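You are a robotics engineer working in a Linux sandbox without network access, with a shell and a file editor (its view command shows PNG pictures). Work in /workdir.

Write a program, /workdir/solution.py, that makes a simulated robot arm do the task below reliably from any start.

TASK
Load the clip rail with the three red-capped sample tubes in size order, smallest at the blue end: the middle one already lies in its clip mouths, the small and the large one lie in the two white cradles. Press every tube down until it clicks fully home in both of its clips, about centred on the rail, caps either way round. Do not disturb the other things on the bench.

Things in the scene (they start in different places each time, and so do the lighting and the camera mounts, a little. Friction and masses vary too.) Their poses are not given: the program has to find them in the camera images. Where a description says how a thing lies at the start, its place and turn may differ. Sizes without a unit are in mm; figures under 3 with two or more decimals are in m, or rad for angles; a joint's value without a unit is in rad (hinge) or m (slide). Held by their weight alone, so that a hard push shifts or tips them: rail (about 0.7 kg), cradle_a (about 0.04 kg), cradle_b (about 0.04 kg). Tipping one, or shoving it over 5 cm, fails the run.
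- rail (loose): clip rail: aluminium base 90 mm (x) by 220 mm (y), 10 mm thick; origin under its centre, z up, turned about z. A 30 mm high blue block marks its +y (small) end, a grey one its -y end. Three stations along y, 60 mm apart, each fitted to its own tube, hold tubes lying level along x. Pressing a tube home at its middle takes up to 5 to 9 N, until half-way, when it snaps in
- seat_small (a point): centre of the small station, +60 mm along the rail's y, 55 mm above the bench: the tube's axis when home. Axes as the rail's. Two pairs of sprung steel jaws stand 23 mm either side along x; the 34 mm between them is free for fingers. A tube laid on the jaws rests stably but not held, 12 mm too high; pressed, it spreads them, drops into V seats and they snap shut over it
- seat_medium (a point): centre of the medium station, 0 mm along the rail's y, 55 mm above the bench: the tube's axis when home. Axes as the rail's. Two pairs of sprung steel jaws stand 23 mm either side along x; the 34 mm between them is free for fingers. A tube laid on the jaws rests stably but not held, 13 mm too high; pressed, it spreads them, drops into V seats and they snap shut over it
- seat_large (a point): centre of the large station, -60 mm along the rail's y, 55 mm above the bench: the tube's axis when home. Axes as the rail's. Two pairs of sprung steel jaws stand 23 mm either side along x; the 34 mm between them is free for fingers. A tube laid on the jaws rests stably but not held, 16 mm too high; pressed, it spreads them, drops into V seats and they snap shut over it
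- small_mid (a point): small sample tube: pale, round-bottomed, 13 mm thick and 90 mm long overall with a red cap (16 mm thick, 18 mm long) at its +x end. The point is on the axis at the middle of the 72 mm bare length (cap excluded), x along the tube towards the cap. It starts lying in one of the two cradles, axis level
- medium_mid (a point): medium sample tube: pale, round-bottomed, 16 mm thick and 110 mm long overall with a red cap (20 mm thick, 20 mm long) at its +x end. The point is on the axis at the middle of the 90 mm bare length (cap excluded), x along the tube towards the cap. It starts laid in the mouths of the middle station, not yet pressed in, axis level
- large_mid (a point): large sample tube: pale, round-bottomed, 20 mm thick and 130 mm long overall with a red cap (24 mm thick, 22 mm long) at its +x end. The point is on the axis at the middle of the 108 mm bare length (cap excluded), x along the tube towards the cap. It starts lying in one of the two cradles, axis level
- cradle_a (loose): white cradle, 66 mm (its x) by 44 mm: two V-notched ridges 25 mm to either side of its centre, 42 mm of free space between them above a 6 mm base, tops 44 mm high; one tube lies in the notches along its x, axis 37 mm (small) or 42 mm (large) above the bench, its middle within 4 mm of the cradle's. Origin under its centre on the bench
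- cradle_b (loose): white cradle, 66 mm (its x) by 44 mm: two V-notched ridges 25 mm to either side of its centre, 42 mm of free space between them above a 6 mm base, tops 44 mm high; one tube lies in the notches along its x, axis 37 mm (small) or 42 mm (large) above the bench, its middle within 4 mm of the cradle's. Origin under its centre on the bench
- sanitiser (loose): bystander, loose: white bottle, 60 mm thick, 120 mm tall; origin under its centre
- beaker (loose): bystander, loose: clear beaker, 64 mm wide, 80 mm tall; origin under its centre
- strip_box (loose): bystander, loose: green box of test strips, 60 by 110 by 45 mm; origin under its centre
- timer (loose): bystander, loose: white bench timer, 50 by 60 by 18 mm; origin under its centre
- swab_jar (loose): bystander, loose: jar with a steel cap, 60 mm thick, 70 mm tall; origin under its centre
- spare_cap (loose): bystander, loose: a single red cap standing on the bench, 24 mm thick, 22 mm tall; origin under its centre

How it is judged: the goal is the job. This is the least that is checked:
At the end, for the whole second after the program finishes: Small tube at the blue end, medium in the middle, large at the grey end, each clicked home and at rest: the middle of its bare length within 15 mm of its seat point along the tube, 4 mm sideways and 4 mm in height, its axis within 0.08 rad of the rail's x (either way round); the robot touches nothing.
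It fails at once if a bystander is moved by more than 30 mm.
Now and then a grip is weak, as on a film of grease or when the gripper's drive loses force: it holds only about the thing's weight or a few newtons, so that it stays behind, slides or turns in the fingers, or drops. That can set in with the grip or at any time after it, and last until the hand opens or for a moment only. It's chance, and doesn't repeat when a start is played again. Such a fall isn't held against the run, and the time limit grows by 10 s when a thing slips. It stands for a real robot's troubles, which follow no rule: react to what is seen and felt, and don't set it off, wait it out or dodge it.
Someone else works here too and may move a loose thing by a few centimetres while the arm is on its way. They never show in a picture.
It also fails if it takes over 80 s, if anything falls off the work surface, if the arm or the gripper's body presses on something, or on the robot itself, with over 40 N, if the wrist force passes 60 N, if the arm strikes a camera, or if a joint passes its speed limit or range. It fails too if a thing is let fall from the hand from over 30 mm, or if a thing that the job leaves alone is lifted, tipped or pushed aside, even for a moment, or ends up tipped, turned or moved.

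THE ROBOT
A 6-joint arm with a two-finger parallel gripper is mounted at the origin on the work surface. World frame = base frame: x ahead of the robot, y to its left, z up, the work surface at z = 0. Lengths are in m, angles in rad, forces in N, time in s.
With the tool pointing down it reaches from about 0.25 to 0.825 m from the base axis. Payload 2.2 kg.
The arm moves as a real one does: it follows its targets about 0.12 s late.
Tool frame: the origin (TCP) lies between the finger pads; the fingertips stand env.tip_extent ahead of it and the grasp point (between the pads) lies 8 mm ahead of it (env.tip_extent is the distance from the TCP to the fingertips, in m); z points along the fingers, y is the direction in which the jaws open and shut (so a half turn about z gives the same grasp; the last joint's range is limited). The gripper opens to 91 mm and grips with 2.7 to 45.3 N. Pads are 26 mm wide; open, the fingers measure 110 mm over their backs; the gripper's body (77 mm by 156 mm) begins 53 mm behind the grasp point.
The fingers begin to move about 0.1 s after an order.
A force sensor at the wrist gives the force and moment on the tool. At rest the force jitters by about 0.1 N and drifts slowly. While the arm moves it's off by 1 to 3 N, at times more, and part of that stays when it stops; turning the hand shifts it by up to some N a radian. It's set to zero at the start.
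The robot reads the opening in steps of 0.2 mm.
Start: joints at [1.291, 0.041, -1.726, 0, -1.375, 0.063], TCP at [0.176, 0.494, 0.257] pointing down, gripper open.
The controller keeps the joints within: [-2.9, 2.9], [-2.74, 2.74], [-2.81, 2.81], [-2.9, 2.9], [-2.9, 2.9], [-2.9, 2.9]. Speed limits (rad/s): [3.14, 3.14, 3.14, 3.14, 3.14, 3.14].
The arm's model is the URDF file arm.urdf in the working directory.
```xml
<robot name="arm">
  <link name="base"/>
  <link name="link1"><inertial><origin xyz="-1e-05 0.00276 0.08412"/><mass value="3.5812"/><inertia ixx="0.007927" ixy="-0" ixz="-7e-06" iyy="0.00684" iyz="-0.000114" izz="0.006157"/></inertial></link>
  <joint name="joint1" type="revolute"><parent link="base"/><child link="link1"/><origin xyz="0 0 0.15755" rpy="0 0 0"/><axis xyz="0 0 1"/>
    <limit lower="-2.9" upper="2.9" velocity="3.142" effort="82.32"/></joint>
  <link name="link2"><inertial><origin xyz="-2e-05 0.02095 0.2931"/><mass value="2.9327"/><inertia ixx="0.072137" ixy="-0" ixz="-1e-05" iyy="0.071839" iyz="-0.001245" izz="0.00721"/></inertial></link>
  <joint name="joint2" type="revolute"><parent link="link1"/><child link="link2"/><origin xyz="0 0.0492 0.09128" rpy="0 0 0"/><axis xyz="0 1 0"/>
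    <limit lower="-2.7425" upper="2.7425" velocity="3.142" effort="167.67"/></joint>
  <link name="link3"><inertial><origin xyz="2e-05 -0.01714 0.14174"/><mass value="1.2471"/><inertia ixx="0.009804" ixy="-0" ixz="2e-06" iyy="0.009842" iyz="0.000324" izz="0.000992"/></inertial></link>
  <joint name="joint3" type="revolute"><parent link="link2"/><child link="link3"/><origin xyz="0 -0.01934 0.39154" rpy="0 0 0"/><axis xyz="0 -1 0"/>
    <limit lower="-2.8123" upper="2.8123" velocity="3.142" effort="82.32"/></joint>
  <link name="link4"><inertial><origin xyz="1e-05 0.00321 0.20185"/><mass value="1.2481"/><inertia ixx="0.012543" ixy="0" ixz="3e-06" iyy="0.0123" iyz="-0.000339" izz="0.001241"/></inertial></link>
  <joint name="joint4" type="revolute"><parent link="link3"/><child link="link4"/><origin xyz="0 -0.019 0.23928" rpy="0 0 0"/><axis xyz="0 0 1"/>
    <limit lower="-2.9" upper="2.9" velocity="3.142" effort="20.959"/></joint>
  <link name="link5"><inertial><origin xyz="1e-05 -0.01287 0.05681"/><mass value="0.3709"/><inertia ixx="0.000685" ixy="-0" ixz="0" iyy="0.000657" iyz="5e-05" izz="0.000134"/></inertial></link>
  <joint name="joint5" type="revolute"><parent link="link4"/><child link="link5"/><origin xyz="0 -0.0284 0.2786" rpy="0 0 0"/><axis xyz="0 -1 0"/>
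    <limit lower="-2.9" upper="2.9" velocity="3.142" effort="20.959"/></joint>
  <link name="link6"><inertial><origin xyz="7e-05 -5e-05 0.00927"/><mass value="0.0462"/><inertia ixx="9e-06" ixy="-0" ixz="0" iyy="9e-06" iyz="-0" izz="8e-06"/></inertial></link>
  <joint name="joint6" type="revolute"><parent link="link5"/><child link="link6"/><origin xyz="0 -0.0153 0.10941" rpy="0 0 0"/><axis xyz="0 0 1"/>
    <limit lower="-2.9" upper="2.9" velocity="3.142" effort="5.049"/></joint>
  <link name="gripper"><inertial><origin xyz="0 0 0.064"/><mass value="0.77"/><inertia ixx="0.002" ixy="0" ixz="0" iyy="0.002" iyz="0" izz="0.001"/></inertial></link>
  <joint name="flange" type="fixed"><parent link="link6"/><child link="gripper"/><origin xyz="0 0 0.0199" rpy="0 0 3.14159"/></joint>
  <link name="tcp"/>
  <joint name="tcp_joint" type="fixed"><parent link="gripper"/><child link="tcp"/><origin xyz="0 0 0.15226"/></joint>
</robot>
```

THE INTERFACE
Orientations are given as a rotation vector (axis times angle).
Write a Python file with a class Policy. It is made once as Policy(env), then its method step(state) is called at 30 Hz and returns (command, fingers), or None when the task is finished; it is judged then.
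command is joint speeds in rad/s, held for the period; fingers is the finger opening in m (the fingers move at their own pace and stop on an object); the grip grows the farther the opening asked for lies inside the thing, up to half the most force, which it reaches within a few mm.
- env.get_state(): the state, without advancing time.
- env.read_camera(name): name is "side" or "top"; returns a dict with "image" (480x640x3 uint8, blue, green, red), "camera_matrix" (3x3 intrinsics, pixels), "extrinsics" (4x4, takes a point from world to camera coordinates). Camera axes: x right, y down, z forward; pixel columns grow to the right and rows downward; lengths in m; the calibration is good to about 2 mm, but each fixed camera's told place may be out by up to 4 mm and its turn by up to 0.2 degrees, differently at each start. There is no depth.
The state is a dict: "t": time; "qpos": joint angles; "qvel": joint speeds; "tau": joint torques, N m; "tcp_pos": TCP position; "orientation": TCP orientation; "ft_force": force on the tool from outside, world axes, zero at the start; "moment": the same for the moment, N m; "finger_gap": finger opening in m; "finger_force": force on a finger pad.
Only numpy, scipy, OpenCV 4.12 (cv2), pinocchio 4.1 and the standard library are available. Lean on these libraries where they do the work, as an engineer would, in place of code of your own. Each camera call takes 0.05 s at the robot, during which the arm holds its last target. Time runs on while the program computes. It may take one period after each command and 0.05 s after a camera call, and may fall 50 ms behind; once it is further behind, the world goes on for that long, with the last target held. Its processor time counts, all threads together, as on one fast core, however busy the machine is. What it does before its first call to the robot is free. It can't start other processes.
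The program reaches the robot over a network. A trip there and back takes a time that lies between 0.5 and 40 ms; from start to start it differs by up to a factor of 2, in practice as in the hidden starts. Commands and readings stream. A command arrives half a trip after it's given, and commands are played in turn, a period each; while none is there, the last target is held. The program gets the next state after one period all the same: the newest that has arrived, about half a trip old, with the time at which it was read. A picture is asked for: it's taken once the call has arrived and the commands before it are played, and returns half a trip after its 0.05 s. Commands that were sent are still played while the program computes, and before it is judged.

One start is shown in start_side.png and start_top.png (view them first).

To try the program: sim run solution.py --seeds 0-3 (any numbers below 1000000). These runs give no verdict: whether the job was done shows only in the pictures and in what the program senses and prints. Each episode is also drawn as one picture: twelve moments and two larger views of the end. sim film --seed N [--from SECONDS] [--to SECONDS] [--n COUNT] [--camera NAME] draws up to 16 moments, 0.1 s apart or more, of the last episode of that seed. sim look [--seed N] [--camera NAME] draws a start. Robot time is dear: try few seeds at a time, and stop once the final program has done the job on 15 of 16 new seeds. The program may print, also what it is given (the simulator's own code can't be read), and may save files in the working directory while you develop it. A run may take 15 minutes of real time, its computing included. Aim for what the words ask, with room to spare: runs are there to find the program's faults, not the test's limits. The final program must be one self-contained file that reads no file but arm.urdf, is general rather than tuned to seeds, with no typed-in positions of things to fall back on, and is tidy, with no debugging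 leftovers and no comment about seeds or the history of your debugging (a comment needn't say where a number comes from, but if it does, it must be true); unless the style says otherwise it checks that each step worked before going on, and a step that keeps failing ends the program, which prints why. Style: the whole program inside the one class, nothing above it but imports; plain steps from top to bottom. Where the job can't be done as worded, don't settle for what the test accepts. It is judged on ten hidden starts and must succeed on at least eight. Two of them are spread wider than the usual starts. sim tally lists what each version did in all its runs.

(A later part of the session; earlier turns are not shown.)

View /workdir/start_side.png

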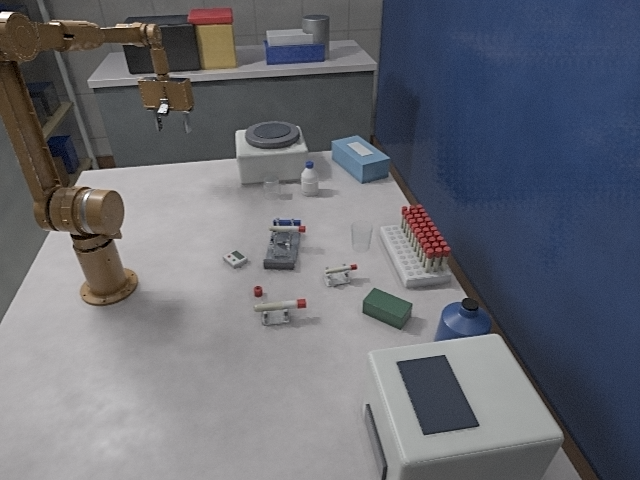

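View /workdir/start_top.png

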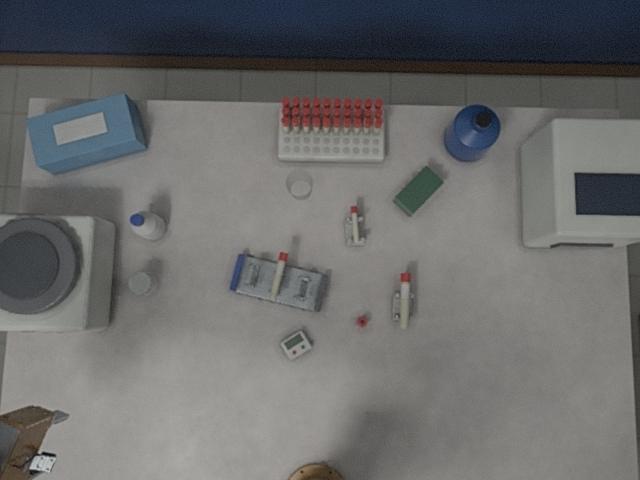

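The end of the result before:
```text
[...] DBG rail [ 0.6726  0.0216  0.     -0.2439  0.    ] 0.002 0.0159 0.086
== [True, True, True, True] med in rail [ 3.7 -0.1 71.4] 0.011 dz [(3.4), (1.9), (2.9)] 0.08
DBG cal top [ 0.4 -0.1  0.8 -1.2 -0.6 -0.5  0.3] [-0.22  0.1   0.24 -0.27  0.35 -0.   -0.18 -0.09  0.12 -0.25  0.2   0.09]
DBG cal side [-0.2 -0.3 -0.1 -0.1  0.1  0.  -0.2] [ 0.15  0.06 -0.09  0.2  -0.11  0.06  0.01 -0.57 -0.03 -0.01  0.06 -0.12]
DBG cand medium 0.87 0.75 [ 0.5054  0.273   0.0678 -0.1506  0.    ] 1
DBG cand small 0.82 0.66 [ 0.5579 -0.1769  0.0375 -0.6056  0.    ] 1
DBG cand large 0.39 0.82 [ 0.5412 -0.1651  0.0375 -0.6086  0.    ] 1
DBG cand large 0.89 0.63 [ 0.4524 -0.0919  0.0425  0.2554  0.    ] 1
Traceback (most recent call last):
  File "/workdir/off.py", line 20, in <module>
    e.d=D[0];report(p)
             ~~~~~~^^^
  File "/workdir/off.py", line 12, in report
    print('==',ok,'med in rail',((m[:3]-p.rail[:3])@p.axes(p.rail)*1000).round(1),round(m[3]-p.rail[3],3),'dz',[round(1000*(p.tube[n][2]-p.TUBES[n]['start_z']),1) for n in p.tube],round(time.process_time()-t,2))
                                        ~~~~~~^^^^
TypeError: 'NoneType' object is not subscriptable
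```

```bash
cd /workdir; python3 - <<'E'
from lib import *
import solution
Pol=solution.Policy;Pol.job=lambda s:None
class Env:
    tip_extent=.019;i=0
    def read_camera(s,c): s.i+=1; return s.d[c][s.i%len(s.d[c])]
import io,contextlib
R=[]
for k in (0,2,13,10,8,14):
    e=Env();e.d=load(k);p=Pol(e);p.PAIR=3;p.look(frames=4)
    with contextlib.redirect_stdout(io.StringIO()): [p.find_tube(n) for n in p.TUBES]
    m=p.tube['medium'].copy();m[2]=0
    Y,X=np.meshgrid(np.arange(.14,-.14,-.0005),np.arange(.07,-.07,-.0005))
    G=p.place(m,np.stack([X,Y,X*0+.03],-1))
    row=[p.sample('top','grey',G)*170,p.sample('top','blue',G)*500+40]
    u=tuple(p.project(p.view['side']['P'],p.cap_of('large',p.tube['large'])).round()+.5)
    a=cv2.resize(cv2.getRectSubPix(avg(e.d,'side'),(20,20),u),(280,len(X)),interpolation=cv2.INTER_NEAREST)
    row+=[a[...,1]*1.4,(a[...,2]-a[...,1])*3.5]
    R.append(np.hstack(row))
cv2.imwrite('pics/z.png',np.vstack(R).clip(0,255).astype('u1'))
E
```

View /workdir/pics/z.png

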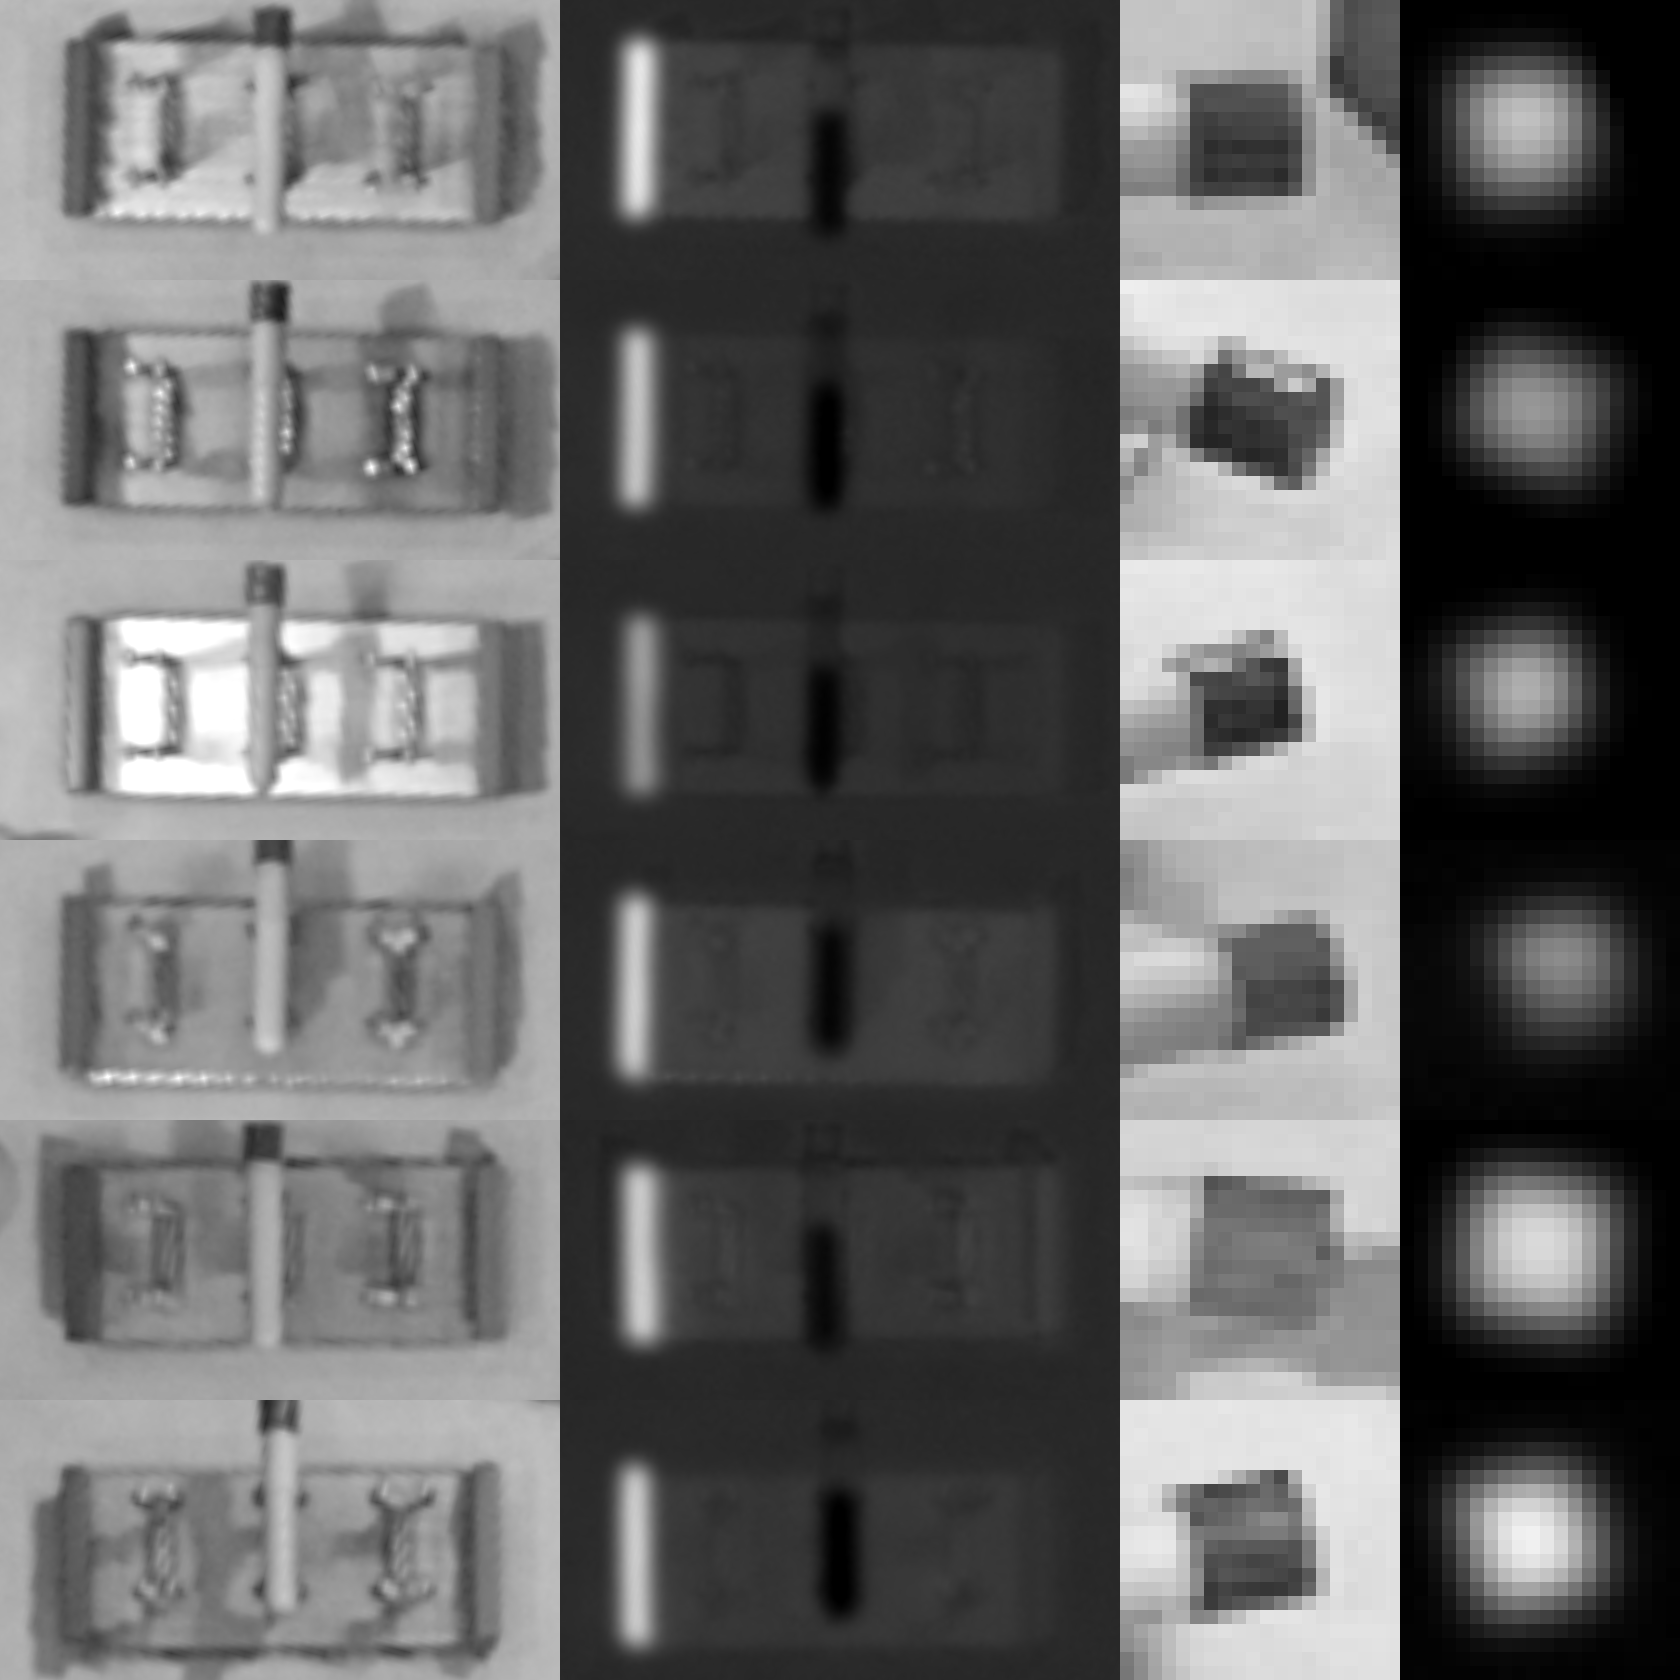

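```bash
cd /workdir; python3 - <<'E'
s=open('solution.py').read()
s=s.replace("0.083 < length","0.075 < length")
s=s.replace("""        red = self.red_centre("top", name, pose)
""","""        size = self.TUBES[name]
        rests = np.array([size["cap_r"] - 0.001, size["start_z"], self.SEAT_Z, self.SEAT_Z + size["mouth"]])
        rest = rests[abs(rests - pose[2]).argmin()]
        self.DBGz = pose[2]
        if rise == 0 and abs(rest - pose[2]) < 0.0055:
            pose[2] = rest
        red = self.red_centre("top", name, pose)
""").replace("pose.round(4), len(caps))","pose.round(4), len(caps), round(self.DBGz, 4))")
open('solution.py','w').write(s)
E
python3 off.py | sed 's/np.float64//g'
```

```text
DBG cal top [-0.6 -0.1  0.  -0.3  0.5  0.3  0.2] [ 0.05 -0.29 -0.02  0.02  0.14 -0.04 -0.13  0.41 -0.07 -0.05 -0.07  0.25]
DBG cal side [ 0.2  0.1 -0.3 -0.2 -1.2  0.5  0.3] [-0.05  0.19  0.14 -0.07  0.01  0.16 -0.02 -0.01 -0.22 -0.   -0.06 -0.01]
DBG cand medium 0.91 0.69 [ 0.6772  0.0207  0.068  -0.2326  0.    ] 1 0.0714
DBG cand small 0.83 0.72 [ 0.5528 -0.3004  0.037   0.0914  0.    ] 1 0.0389
DBG cand large 0.91 0.62 [ 0.6349 -0.1806  0.042   0.1494  0.    ] 1 0.0449
DBG cand large 0.47 0.83 [ 0.5318 -0.3009  0.042   0.0884  0.    ] 1 0.0389
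DBG rail [ 0.6726  0.0216  0.     -0.2439  0.    ] 0.002 0.0159 0.086
== [True, True, True, True] med in rail [ 4.6  0.2 68. ] 0.011 dz [(0.0), (-0.0), (0.0)] 0.09
DBG cal top [ 0.4 -0.1  0.8 -1.2 -0.6 -0.5  0.3] [-0.22  0.1   0.24 -0.27  0.35 -0.   -0.18 -0.09  0.12 -0.25  0.2   0.09]
DBG cal side [-0.2 -0.3 -0.1 -0.1  0.1  0.  -0.2] [ 0.15  0.06 -0.09  0.2  -0.11  0.06  0.01 -0.57 -0.03 -0.01  0.06 -0.12]
DBG cand medium 0.87 0.75 [ 0.5053  0.273   0.068  -0.1506  0.    ] 1 0.0678
DBG cand small 0.82 0.66 [ 0.558  -0.177   0.037  -0.6056  0.    ] 1 0.0375
DBG cand large 0.39 0.82 [ 0.5407 -0.1644  0.042  -0.6086  0.    ] 1 0.0375
DBG cand large 0.89 0.63 [ 0.4525 -0.0919  0.042   0.2554  0.    ] 1 0.0425
DBG rail [ 0.5032  0.2731  0.     -0.1662  0.    ] -0.008 0.0139 0.0824
== [True, True, True, True] med in rail [ 2.2  0.2 68. ] 0.016 dz [(0.0), (-0.0), (0.0)] 0.08
DBG cal top [ 0.2  0.2  0.7 -0.2 -0.4 -0.6  0.1] [-0.22  0.05  0.22 -0.16  0.16 -0.06  0.03 -0.17  0.26 -0.07  0.14 -0.11]
DBG cal side [-0.   0.7 -0.4  0.9 -0.7  0.8 -0.1] [ 0.15  0.19 -0.03  0.18 -0.26  0.12 -0.1  -0.2  -0.18 -0.16  0.19  0.04]
DBG cand medium 0.93 0.72 [ 0.5048  0.1341  0.068  -0.2746  0.    ] 1 0.0693
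DBG cand small 0.43 0.91 [ 0.4937 -0.1216  0.043  -0.5806  0.    ] 1 0.043
DBG cand small 0.86 0.66 [ 0.4978 -0.3719  0.037  -0.7416  0.    ] 1 0.0381
DBG cand large 0.91 0.73 [ 0.4768 -0.1105  0.042  -0.5806  0.    ] 1 0.043
DBG cand large 0.34 0.86 [ 0.4822 -0.3562  0.042  -0.7446  0.    ] 1 0.0381
DBG rail [ 0.5043  0.1334  0.     -0.2827  0.    ] 0.0 0.0156 0.0833
== [True, True, True, True] med in rail [ 0.2  0.8 68. ] 0.008 dz [(0.0), (-0.0), (0.0)] 0.09
0
DBG cand medium 0.91 0.72 [ 0.4518  0.1542  0.068  -0.3296  0.    ] 1 0.0651
DBG cand small 0.31 0.91 [ 0.6341 -0.2125  0.037  -0.1236  0.    ] 1 0.0408
DBG cand small 0.85 0.72 [ 0.4329 -0.3126  0.037  -0.1896  0.    ] 1 0.0353
DBG cand large 0.91 0.64 [ 0.6126 -0.2087  0.042  -0.1296  0.    ] 1 0.0408
DBG cand large 0.45 0.85 [ 0.4131 -0.309   0.0353 -0.1936  0.    ] 1 0.0353
DBG rail [ 0.4562  0.1517  0.     -0.3339  0.    ] 0.008 0.016 0.0833
== [True, True, True, True] med in rail [-5.   0.8 68. ] 0.004 dz [(0.0), (-0.0), (0.0)] 0.09
1
DBG cand medium 0.94 0.74 [0.5093 0.1902 0.068  0.2524 0.    ] 1 0.0655
DBG cand small 0.36 0.88 [ 0.5093 -0.1536  0.037   0.0824  0.    ] 1 0.0381
DBG cand small 0.88 0.72 [ 0.427  -0.3511  0.037  -0.6656  0.    ] 1 0.0323
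DBG cand large 0.91 0.67 [ 0.4887 -0.1562  0.042   0.1064  0.    ] 1 0.0381
DBG cand large 0.41 0.88 [ 0.4111 -0.34    0.0323 -0.6656  0.    ] 1 0.0323
DBG rail [0.5108 0.1896 0.     0.2547 0.    ] 0.002 0.0152 0.0848
== [True, True, True, True] med in rail [-1.4  0.9 68. ] -0.002 dz [(0.0), (-0.0), (0.0)] 0.08
2
DBG cand medium 0.93 0.73 [ 0.5063  0.1342  0.068  -0.2716  0.    ] 1 0.0707
DBG cand small 0.39 0.91 [ 0.4944 -0.1219  0.0452 -0.5686  0.    ] 1 0.0452
DBG cand small 0.85 0.69 [ 0.4982 -0.373   0.037  -0.7266  0.    ] 1 0.0408
DBG cand large 0.92 0.7 [ 0.4778 -0.111   0.042  -0.5746  0.    ] 1 0.0452
DBG cand large 0.37 0.85 [ 0.4827 -0.3572  0.042  -0.7356  0.    ] 1 0.0408
DBG rail [ 0.5059  0.1338  0.     -0.2844  0.    ] 0.0 0.0156 0.0834
== [True, True, True, True] med in rail [ 0.3  0.4 68. ] 0.013 dz [(0.0), (-0.0), (0.0)] 0.09
3
DBG cand medium 0.88 0.68 [0.4335 0.2114 0.068  0.0704 0.    ] 1 0.068
DBG cand small 0.82 0.77 [ 0.4916 -0.4019  0.037  -0.2356  0.    ] 1 0.0414
DBG cand large 0.86 0.56 [ 0.562  -0.1397  0.042   0.3974  0.    ] 1 0.045
DBG cand large 0.53 0.82 [ 0.4715 -0.3953  0.042  -0.2386  0.    ] 1 0.0414
DBG rail [0.4269 0.2107 0.     0.0522 0.    ] 0.002 0.0159 0.0847
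== [True, True, True, True] med in rail [ 6.7  0.3 68. ] 0.018 dz [(0.0), (-0.0), (0.0)] 0.08
4
DBG cand medium 0.92 0.74 [ 0.5621  0.25    0.068  -0.2926  0.    ] 1 0.0671
DBG cand small 0.88 0.74 [ 0.5309 -0.2298  0.037  -0.5116  0.    ] 1 0.0347
DBG cand large 0.45 0.88 [ 0.5133 -0.2202  0.0347 -0.5116  0.    ] 1 0.0347
DBG cand large 0.92 0.62 [ 0.4496 -0.1033  0.042   0.0404  0.    ] 1 0.0404
DBG rail [ 0.5561  0.2507  0.     -0.2943  0.    ] 0.0 0.0174 0.0841
== [True, True, True, True] med in rail [ 5.9  1.  68. ] 0.002 dz [(0.0), (-0.0), (0.0)] 0.08
5
DBG cand medium 0.9 0.66 [ 0.6114  0.1876  0.0738 -0.1416  0.    ] 1 0.0738
DBG cand small 0.79 0.68 [ 0.4368 -0.0956  0.037  -0.1326  0.    ] 1 0.0385
DBG cand large 0.87 0.58 [ 0.5276 -0.3846  0.042  -0.1446  0.    ] 1 0.0441
DBG cand large 0.43 0.79 [ 0.4166 -0.0924  0.042  -0.1356  0.    ] 1 0.0385
DBG rail [ 0.6158  0.1871  0.     -0.1462  0.    ] 0.002 0.0165 0.0835
== [True, True, True, True] med in rail [-4.5 -0.2 73.8] 0.005 dz [(5.8), (-0.0), (0.0)] 0.08
6
DBG cand medium 0.81 0.64 [ 0.5695  0.1781  0.0738 -0.0996  0.    ] 1 0.0738
DBG cand small 0.79 0.59 [ 0.5728 -0.1348  0.043   0.1644  0.    ] 1 0.043
DBG cand small 0.46 0.86 [ 0.5022 -0.3225  0.055   0.5854  0.    ] 1 0.0509
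DBG cand large 0.86 0.71 [ 0.4856 -0.3337  0.055   0.5884  0.    ] 1 0.0509
DBG rail [ 0.5749  0.1769  0.     -0.0867  0.    ] 0.0 0.0153 0.0846
== [True, True, True, True] med in rail [-5.5  0.7 73.8] -0.013 dz [(5.8), (6.0), (13.0)] 0.09
7
DBG cand medium 0.89 0.7 [ 0.533   0.1442  0.068  -0.1776  0.    ] 1 0.0731
DBG cand small 0.77 0.68 [ 0.602  -0.2662  0.037   0.0674  0.    ] 1 0.041
DBG cand small 0.34 0.89 [ 0.444  -0.0276  0.0459 -0.1996  0.    ] 1 0.0459
DBG cand large 0.44 0.77 [ 0.5805 -0.2661  0.042   0.0614  0.    ] 1 0.041
DBG cand large 0.89 0.65 [ 0.4245 -0.0237  0.042  -0.1996  0.    ] 1 0.0459
DBG cand large 0.37 0.09 [0.3827 0.0163 0.042  1.6164 0.    ] 0 0.042
DBG rail [ 0.536   0.1433  0.     -0.1966  0.    ] -0.012 0.0159 0.0844
== [True, True, True, True] med in rail [-3.2  0.3 68. ] 0.019 dz [(0.0), (-0.0), (0.0)] 0.1
8
DBG cand medium 0.84 0.7 [0.4143 0.2674 0.068  0.1944 0.    ] 1 0.0662
DBG cand small 0.67 0.55 [ 0.4871 -0.2074  0.037  -0.6386  0.    ] 1 0.037
DBG cand large 0.83 0.56 [ 0.4693 -0.3342  0.042  -0.2836  0.    ] 1 0.043
DBG rail [0.4183 0.267  0.     0.2033 0.    ] -0.01 0.0175 0.0842
== [True, True, True, True] med in rail [-3.9  1.2 68. ] -0.009 dz [(0.0), (-0.0), (0.0)] 0.08
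9
DBG cand medium 0.8 0.68 [0.6127 0.1587 0.068  0.2464 0.    ] 1 0.0702
DBG cand small 0.62 0.55 [ 0.491  -0.0632  0.037   0.5034  0.    ] 1 0.0386
DBG cand small 0.31 0.87 [ 0.4729 -0.2622  0.0439 -0.7296  0.    ] 1 0.0439
DBG cand large 0.42 0.61 [ 0.4722 -0.0715  0.042   0.4794  0.    ] 1 0.0386
DBG cand large 0.87 0.62 [ 0.4574 -0.2495  0.042  -0.7206  0.    ] 1 0.0439
DBG rail [0.6089 0.1594 0.     0.1967 0.    ] -0.004 0.0156 0.0826
== [True, True, True, True] med in rail [ 3.5 -1.4 68. ] 0.05 dz [(0.0), (-0.0), (0.0)] 0.1
10
DBG cand medium 0.91 0.67 [ 0.6725  0.0216  0.0749 -0.2326  0.    ] 1 0.0749
DBG cand small 0.82 0.74 [ 0.5502 -0.2989  0.037   0.0884  0.    ] 1 0.0421
DBG cand large 0.89 0.58 [ 0.6306 -0.1785  0.0483  0.1494  0.    ] 1 0.0483
DBG cand large 0.49 0.82 [ 0.5291 -0.2991  0.042   0.0824  0.    ] 1 0.0421
DBG rail [ 0.6698  0.0226  0.     -0.2442  0.    ] 0.002 0.0159 0.0859
== [True, True, True, True] med in rail [ 2.8 -0.3 74.9] 0.012 dz [(6.9), (-0.0), (6.3)] 0.09
11
DBG cand medium 0.84 0.69 [ 0.4049  0.2188  0.068  -0.3326  0.    ] 1 0.0727
DBG cand small 0.39 0.84 [ 0.502  -0.4197  0.046  -0.4086  0.    ] 1 0.046
DBG cand small 0.82 0.69 [ 0.4548 -0.2264  0.037  -0.7536  0.    ] 1 0.0412
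DBG cand large 0.85 0.64 [ 0.4832 -0.4139  0.042  -0.3936  0.    ] 1 0.046
DBG cand large 0.42 0.82 [ 0.4393 -0.2119  0.042  -0.7446  0.    ] 1 0.0412
DBG rail [ 0.4082  0.2168  0.     -0.3258  0.    ] 0.0 0.0172 0.0839
== [True, True, True, True] med in rail [-3.7  0.9 68. ] -0.007 dz [(0.0), (-0.0), (0.0)] 0.09
12
DBG cand medium 0.79 0.67 [ 0.4241  0.1928  0.068  -0.2296  0.    ] 1 0.0672
DBG cand small 0.56 0.51 [ 0.6221 -0.2616  0.037  -0.3326  0.    ] 1 0.036
DBG cand large 0.37 0.52 [ 0.602  -0.2578  0.036  -0.2906  0.    ] 1 0.036
DBG cand large 0.77 0.53 [ 0.4785 -0.0569  0.042   0.4344  0.    ] 1 0.0422
DBG rail [ 0.4191  0.1935  0.     -0.2269  0.    ] 0.002 0.0167 0.0835
== [True, True, True, True] med in rail [ 5.   0.4 68. ] -0.003 dz [(0.0), (-0.0), (0.0)] 0.09
13
DBG cand medium 0.85 0.78 [ 0.5083  0.2768  0.068  -0.1566  0.    ] 1 0.0645
DBG cand small 0.82 0.63 [ 0.5608 -0.1733  0.037  -0.6266  0.    ] 1 0.0344
DBG cand small 0.32 0.89 [ 0.4746 -0.0841  0.037   0.2584  0.    ] 1 0.0392
DBG cand large 0.35 0.82 [ 0.5447 -0.1616  0.0344 -0.6296  0.    ] 1 0.0344
DBG cand large 0.89 0.65 [ 0.4549 -0.089   0.042   0.2584  0.    ] 1 0.0392
DBG rail [ 0.506   0.2768  0.     -0.1677  0.    ] -0.006 0.0138 0.0825
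== [True, True, True, True] med in rail [ 2.3  0.4 68. ] 0.011 dz [(0.0), (-0.0), (0.0)] 0.1
14
DBG cand medium 0.94 0.68 [0.6739 0.0626 0.068  0.2524 0.    ] 1 0.0658
DBG cand small 0.36 0.92 [ 0.5515 -0.2877  0.037   0.0674  0.    ] 1 0.039
DBG cand small 0.86 0.68 [ 0.4881 -0.0352  0.037   0.2064  0.    ] 1 0.0334
DBG cand large 0.92 0.69 [ 0.5307 -0.2877  0.042   0.0644  0.    ] 1 0.039
DBG cand large 0.4 0.86 [ 0.4686 -0.0394  0.0334  0.2064  0.    ] 1 0.0334
DBG rail [0.6684 0.0606 0.     0.2513 0.    ] -0.008 0.0154 0.0849
== [True, True, True, True] med in rail [ 5.8  0.6 68. ] 0.001 dz [(0.0), (-0.0), (0.0)] 0.1
15
DBG cand medium 0.92 0.71 [ 0.492   0.138   0.068  -0.3206  0.    ] 1 0.0677
DBG cand small 0.86 0.73 [ 0.6266 -0.0426  0.037   0.0494  0.    ] 1 0.0366
DBG cand small 0.39 0.92 [ 0.451  -0.2446  0.043  -0.0936  0.    ] 1 0.043
DBG cand large 0.44 0.86 [ 0.6052 -0.0438  0.042   0.0524  0.    ] 1 0.0366
DBG cand large 0.92 0.7 [ 0.4311 -0.2427  0.042  -0.0966  0.    ] 1 0.043
DBG rail [ 0.4863  0.1396  0.     -0.319   0.    ] 0.002 0.0161 0.0847
== [True, True, True, True] med in rail [ 5.9  0.2 68. ] -0.002 dz [(0.0), (-0.0), (0.0)] 0.1
```

```bash
cd /workdir; python3 - <<'E'
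s=open('solution.py').read()
s=s.replace("""                yellow=cv2.GaussianBlur(np.clip(np.minimum(r, g) - b - 1.5 * abs(r - g), -0.01, 0.1), (0, 0), 0.6),
""","""                yellow=cv2.GaussianBlur(np.clip(yellow, -0.015, 0.1), (0, 0), 0.6),
""").replace("""            K, E = shots""","""            yellow = (r + g) / 2 - b - 4 * np.maximum(abs(r - g) - 0.035, 0)
            K, E = shots""")
s=s.replace("self.PAIR","1.5").replace("    PAIR = 1.2\n","")
s=s.replace("caps = self.caps_in_space(spot)","caps = [] if last is None else self.caps_in_space(spot)").replace(" or (last is None and abs(cap[2] - height) > 0.015)","")
s=s.replace("0.104, 0.020","0.1036, 0.021")
open('solution.py','w').write(s)
E
python3 off.py | sed 's/np.float64//g' | awk '/cand/{if($4>0.48)printf "%s %s/%s  ",$3,$4,$5} /==/{print substr($0,40,30)}'
```

```text
medium 0.9/0.72  medium 0.76/0.92  medium 0.67/0.87  small 0.68/0.9  small 0.87/0.7  large 0.64/0.91  large 0.92/0.72   [ 4.8  0.  68. ] 0.011 dz [(0
medium 0.66/0.89  medium 0.9/0.75  medium 0.77/0.92  small 0.89/0.69  small 0.71/0.91  large 0.67/0.91  large 0.93/0.73   [ 2.2 -0.  68. ] 0.019 dz [(0
medium 0.93/0.72  medium 0.77/0.94  medium 0.67/0.9  small 0.68/0.93  small 0.9/0.71  large 0.75/0.93  large 0.94/0.73  large 0.6/0.31   [ 0.3  0.6 68. ] 0.008 dz [(0
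medium 0.68/0.93  medium 0.9/0.77  medium 0.71/0.86  small 0.6/0.89  small 0.85/0.74  large 0.92/0.63  large 0.8/0.89  large 0.5/0.85   [-4.8  0.5 68. ] 0.009 dz [(0
medium 0.94/0.74  medium 0.75/0.9  medium 0.62/0.85  small 0.65/0.93  small 0.84/0.66  large 0.77/0.93  large 0.92/0.71   [-1.5  0.8 68. ] -0.004 dz [(
medium 0.93/0.72  medium 0.76/0.94  medium 0.68/0.91  small 0.67/0.93  small 0.9/0.71  large 0.76/0.93  large 0.94/0.72  large 0.59/0.3   [ 0.4  0.6 68. ] 0.007 dz [(0
medium 0.65/0.9  medium 0.71/0.84  medium 0.9/0.71  small 0.82/0.74  small 0.61/0.9  large 0.89/0.6  large 0.49/0.82  large 0.74/0.9   [ 6.7  0.  68. ] 0.021 dz [(0
medium 0.94/0.74  medium 0.71/0.91  medium 0.73/0.94  medium 0.82/0.81  small 0.63/0.93  small 0.91/0.74  small 0.5/0.76  large 0.78/0.93  large 0.94/0.68  large 0.85/0.78   [ 6.   0.9 68. ] 0.004 dz [(0
medium 0.92/0.75  medium 0.76/0.93  medium 0.67/0.89  small 0.71/0.93  small 0.9/0.71  large 0.7/0.93  large 0.94/0.73   [-3.3  0.8 68. ] 0.005 dz [(0
medium 0.87/0.71  medium 0.58/0.83  medium 0.76/0.81  small 0.69/0.87  small 0.83/0.62  small 0.52/0.84  large 0.65/0.87  large 0.84/0.74   [-4.4  0.9 68. ] 0.0 dz [(0.0
medium 0.73/0.88  medium 0.92/0.76  medium 0.7/0.93  small 0.86/0.76  small 0.62/0.91  large 0.49/0.87  large 0.79/0.91  large 0.93/0.65   [-3.3 -0.  68. ] 0.02 dz [(0.
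medium 0.7/0.91  medium 0.63/0.8  medium 0.89/0.74  small 0.8/0.66  small 0.58/0.87  large 0.91/0.66  large 0.78/0.87   [-3.6  0.9 68. ] -0.004 dz [(
medium 0.9/0.69  medium 0.69/0.79  medium 0.65/0.91  small 0.55/0.89  small 0.78/0.72  large 0.72/0.89  large 0.53/0.78  large 0.9/0.6   [ 3.7  0.1 68. ] 0.02 dz [(0.
medium 0.9/0.72  medium 0.77/0.92  medium 0.67/0.87  small 0.68/0.91  small 0.87/0.7  large 0.64/0.91  large 0.92/0.73   [ 4.6  0.1 68. ] 0.01 dz [(0.
medium 0.75/0.9  medium 0.63/0.85  medium 0.91/0.71  small 0.85/0.66  small 0.64/0.9  large 0.91/0.72  large 0.75/0.9   [-3.8  0.7 68. ] -0.007 dz [(
medium 0.67/0.9  medium 0.74/0.93  medium 0.94/0.72  medium 0.78/0.72  small 0.89/0.71  small 0.68/0.93  small 0.71/0.8  large 0.94/0.7  large 0.76/0.94  large 0.55/0.8   [ 4.9  0.1 68. ] 0.0 dz [(0.0
medium 0.65/0.89  medium 0.9/0.75  medium 0.77/0.92  small 0.89/0.69  small 0.71/0.9  large 0.67/0.91  large 0.93/0.73   [ 2.3 -0.2 68. ] 0.02 dz [(0.
medium 0.95/0.71  medium 0.75/0.94  medium 0.67/0.91  small 0.67/0.95  small 0.91/0.71  large 0.72/0.95  large 0.95/0.7   [ 5.8  0.4 68. ] -0.004 dz [(
medium 0.68/0.89  medium 0.94/0.73  medium 0.76/0.92  small 0.89/0.72  small 0.65/0.93  large 0.77/0.93  large 0.94/0.72   [ 6.1  0.1 68. ] 0.0 dz [(0.0
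```

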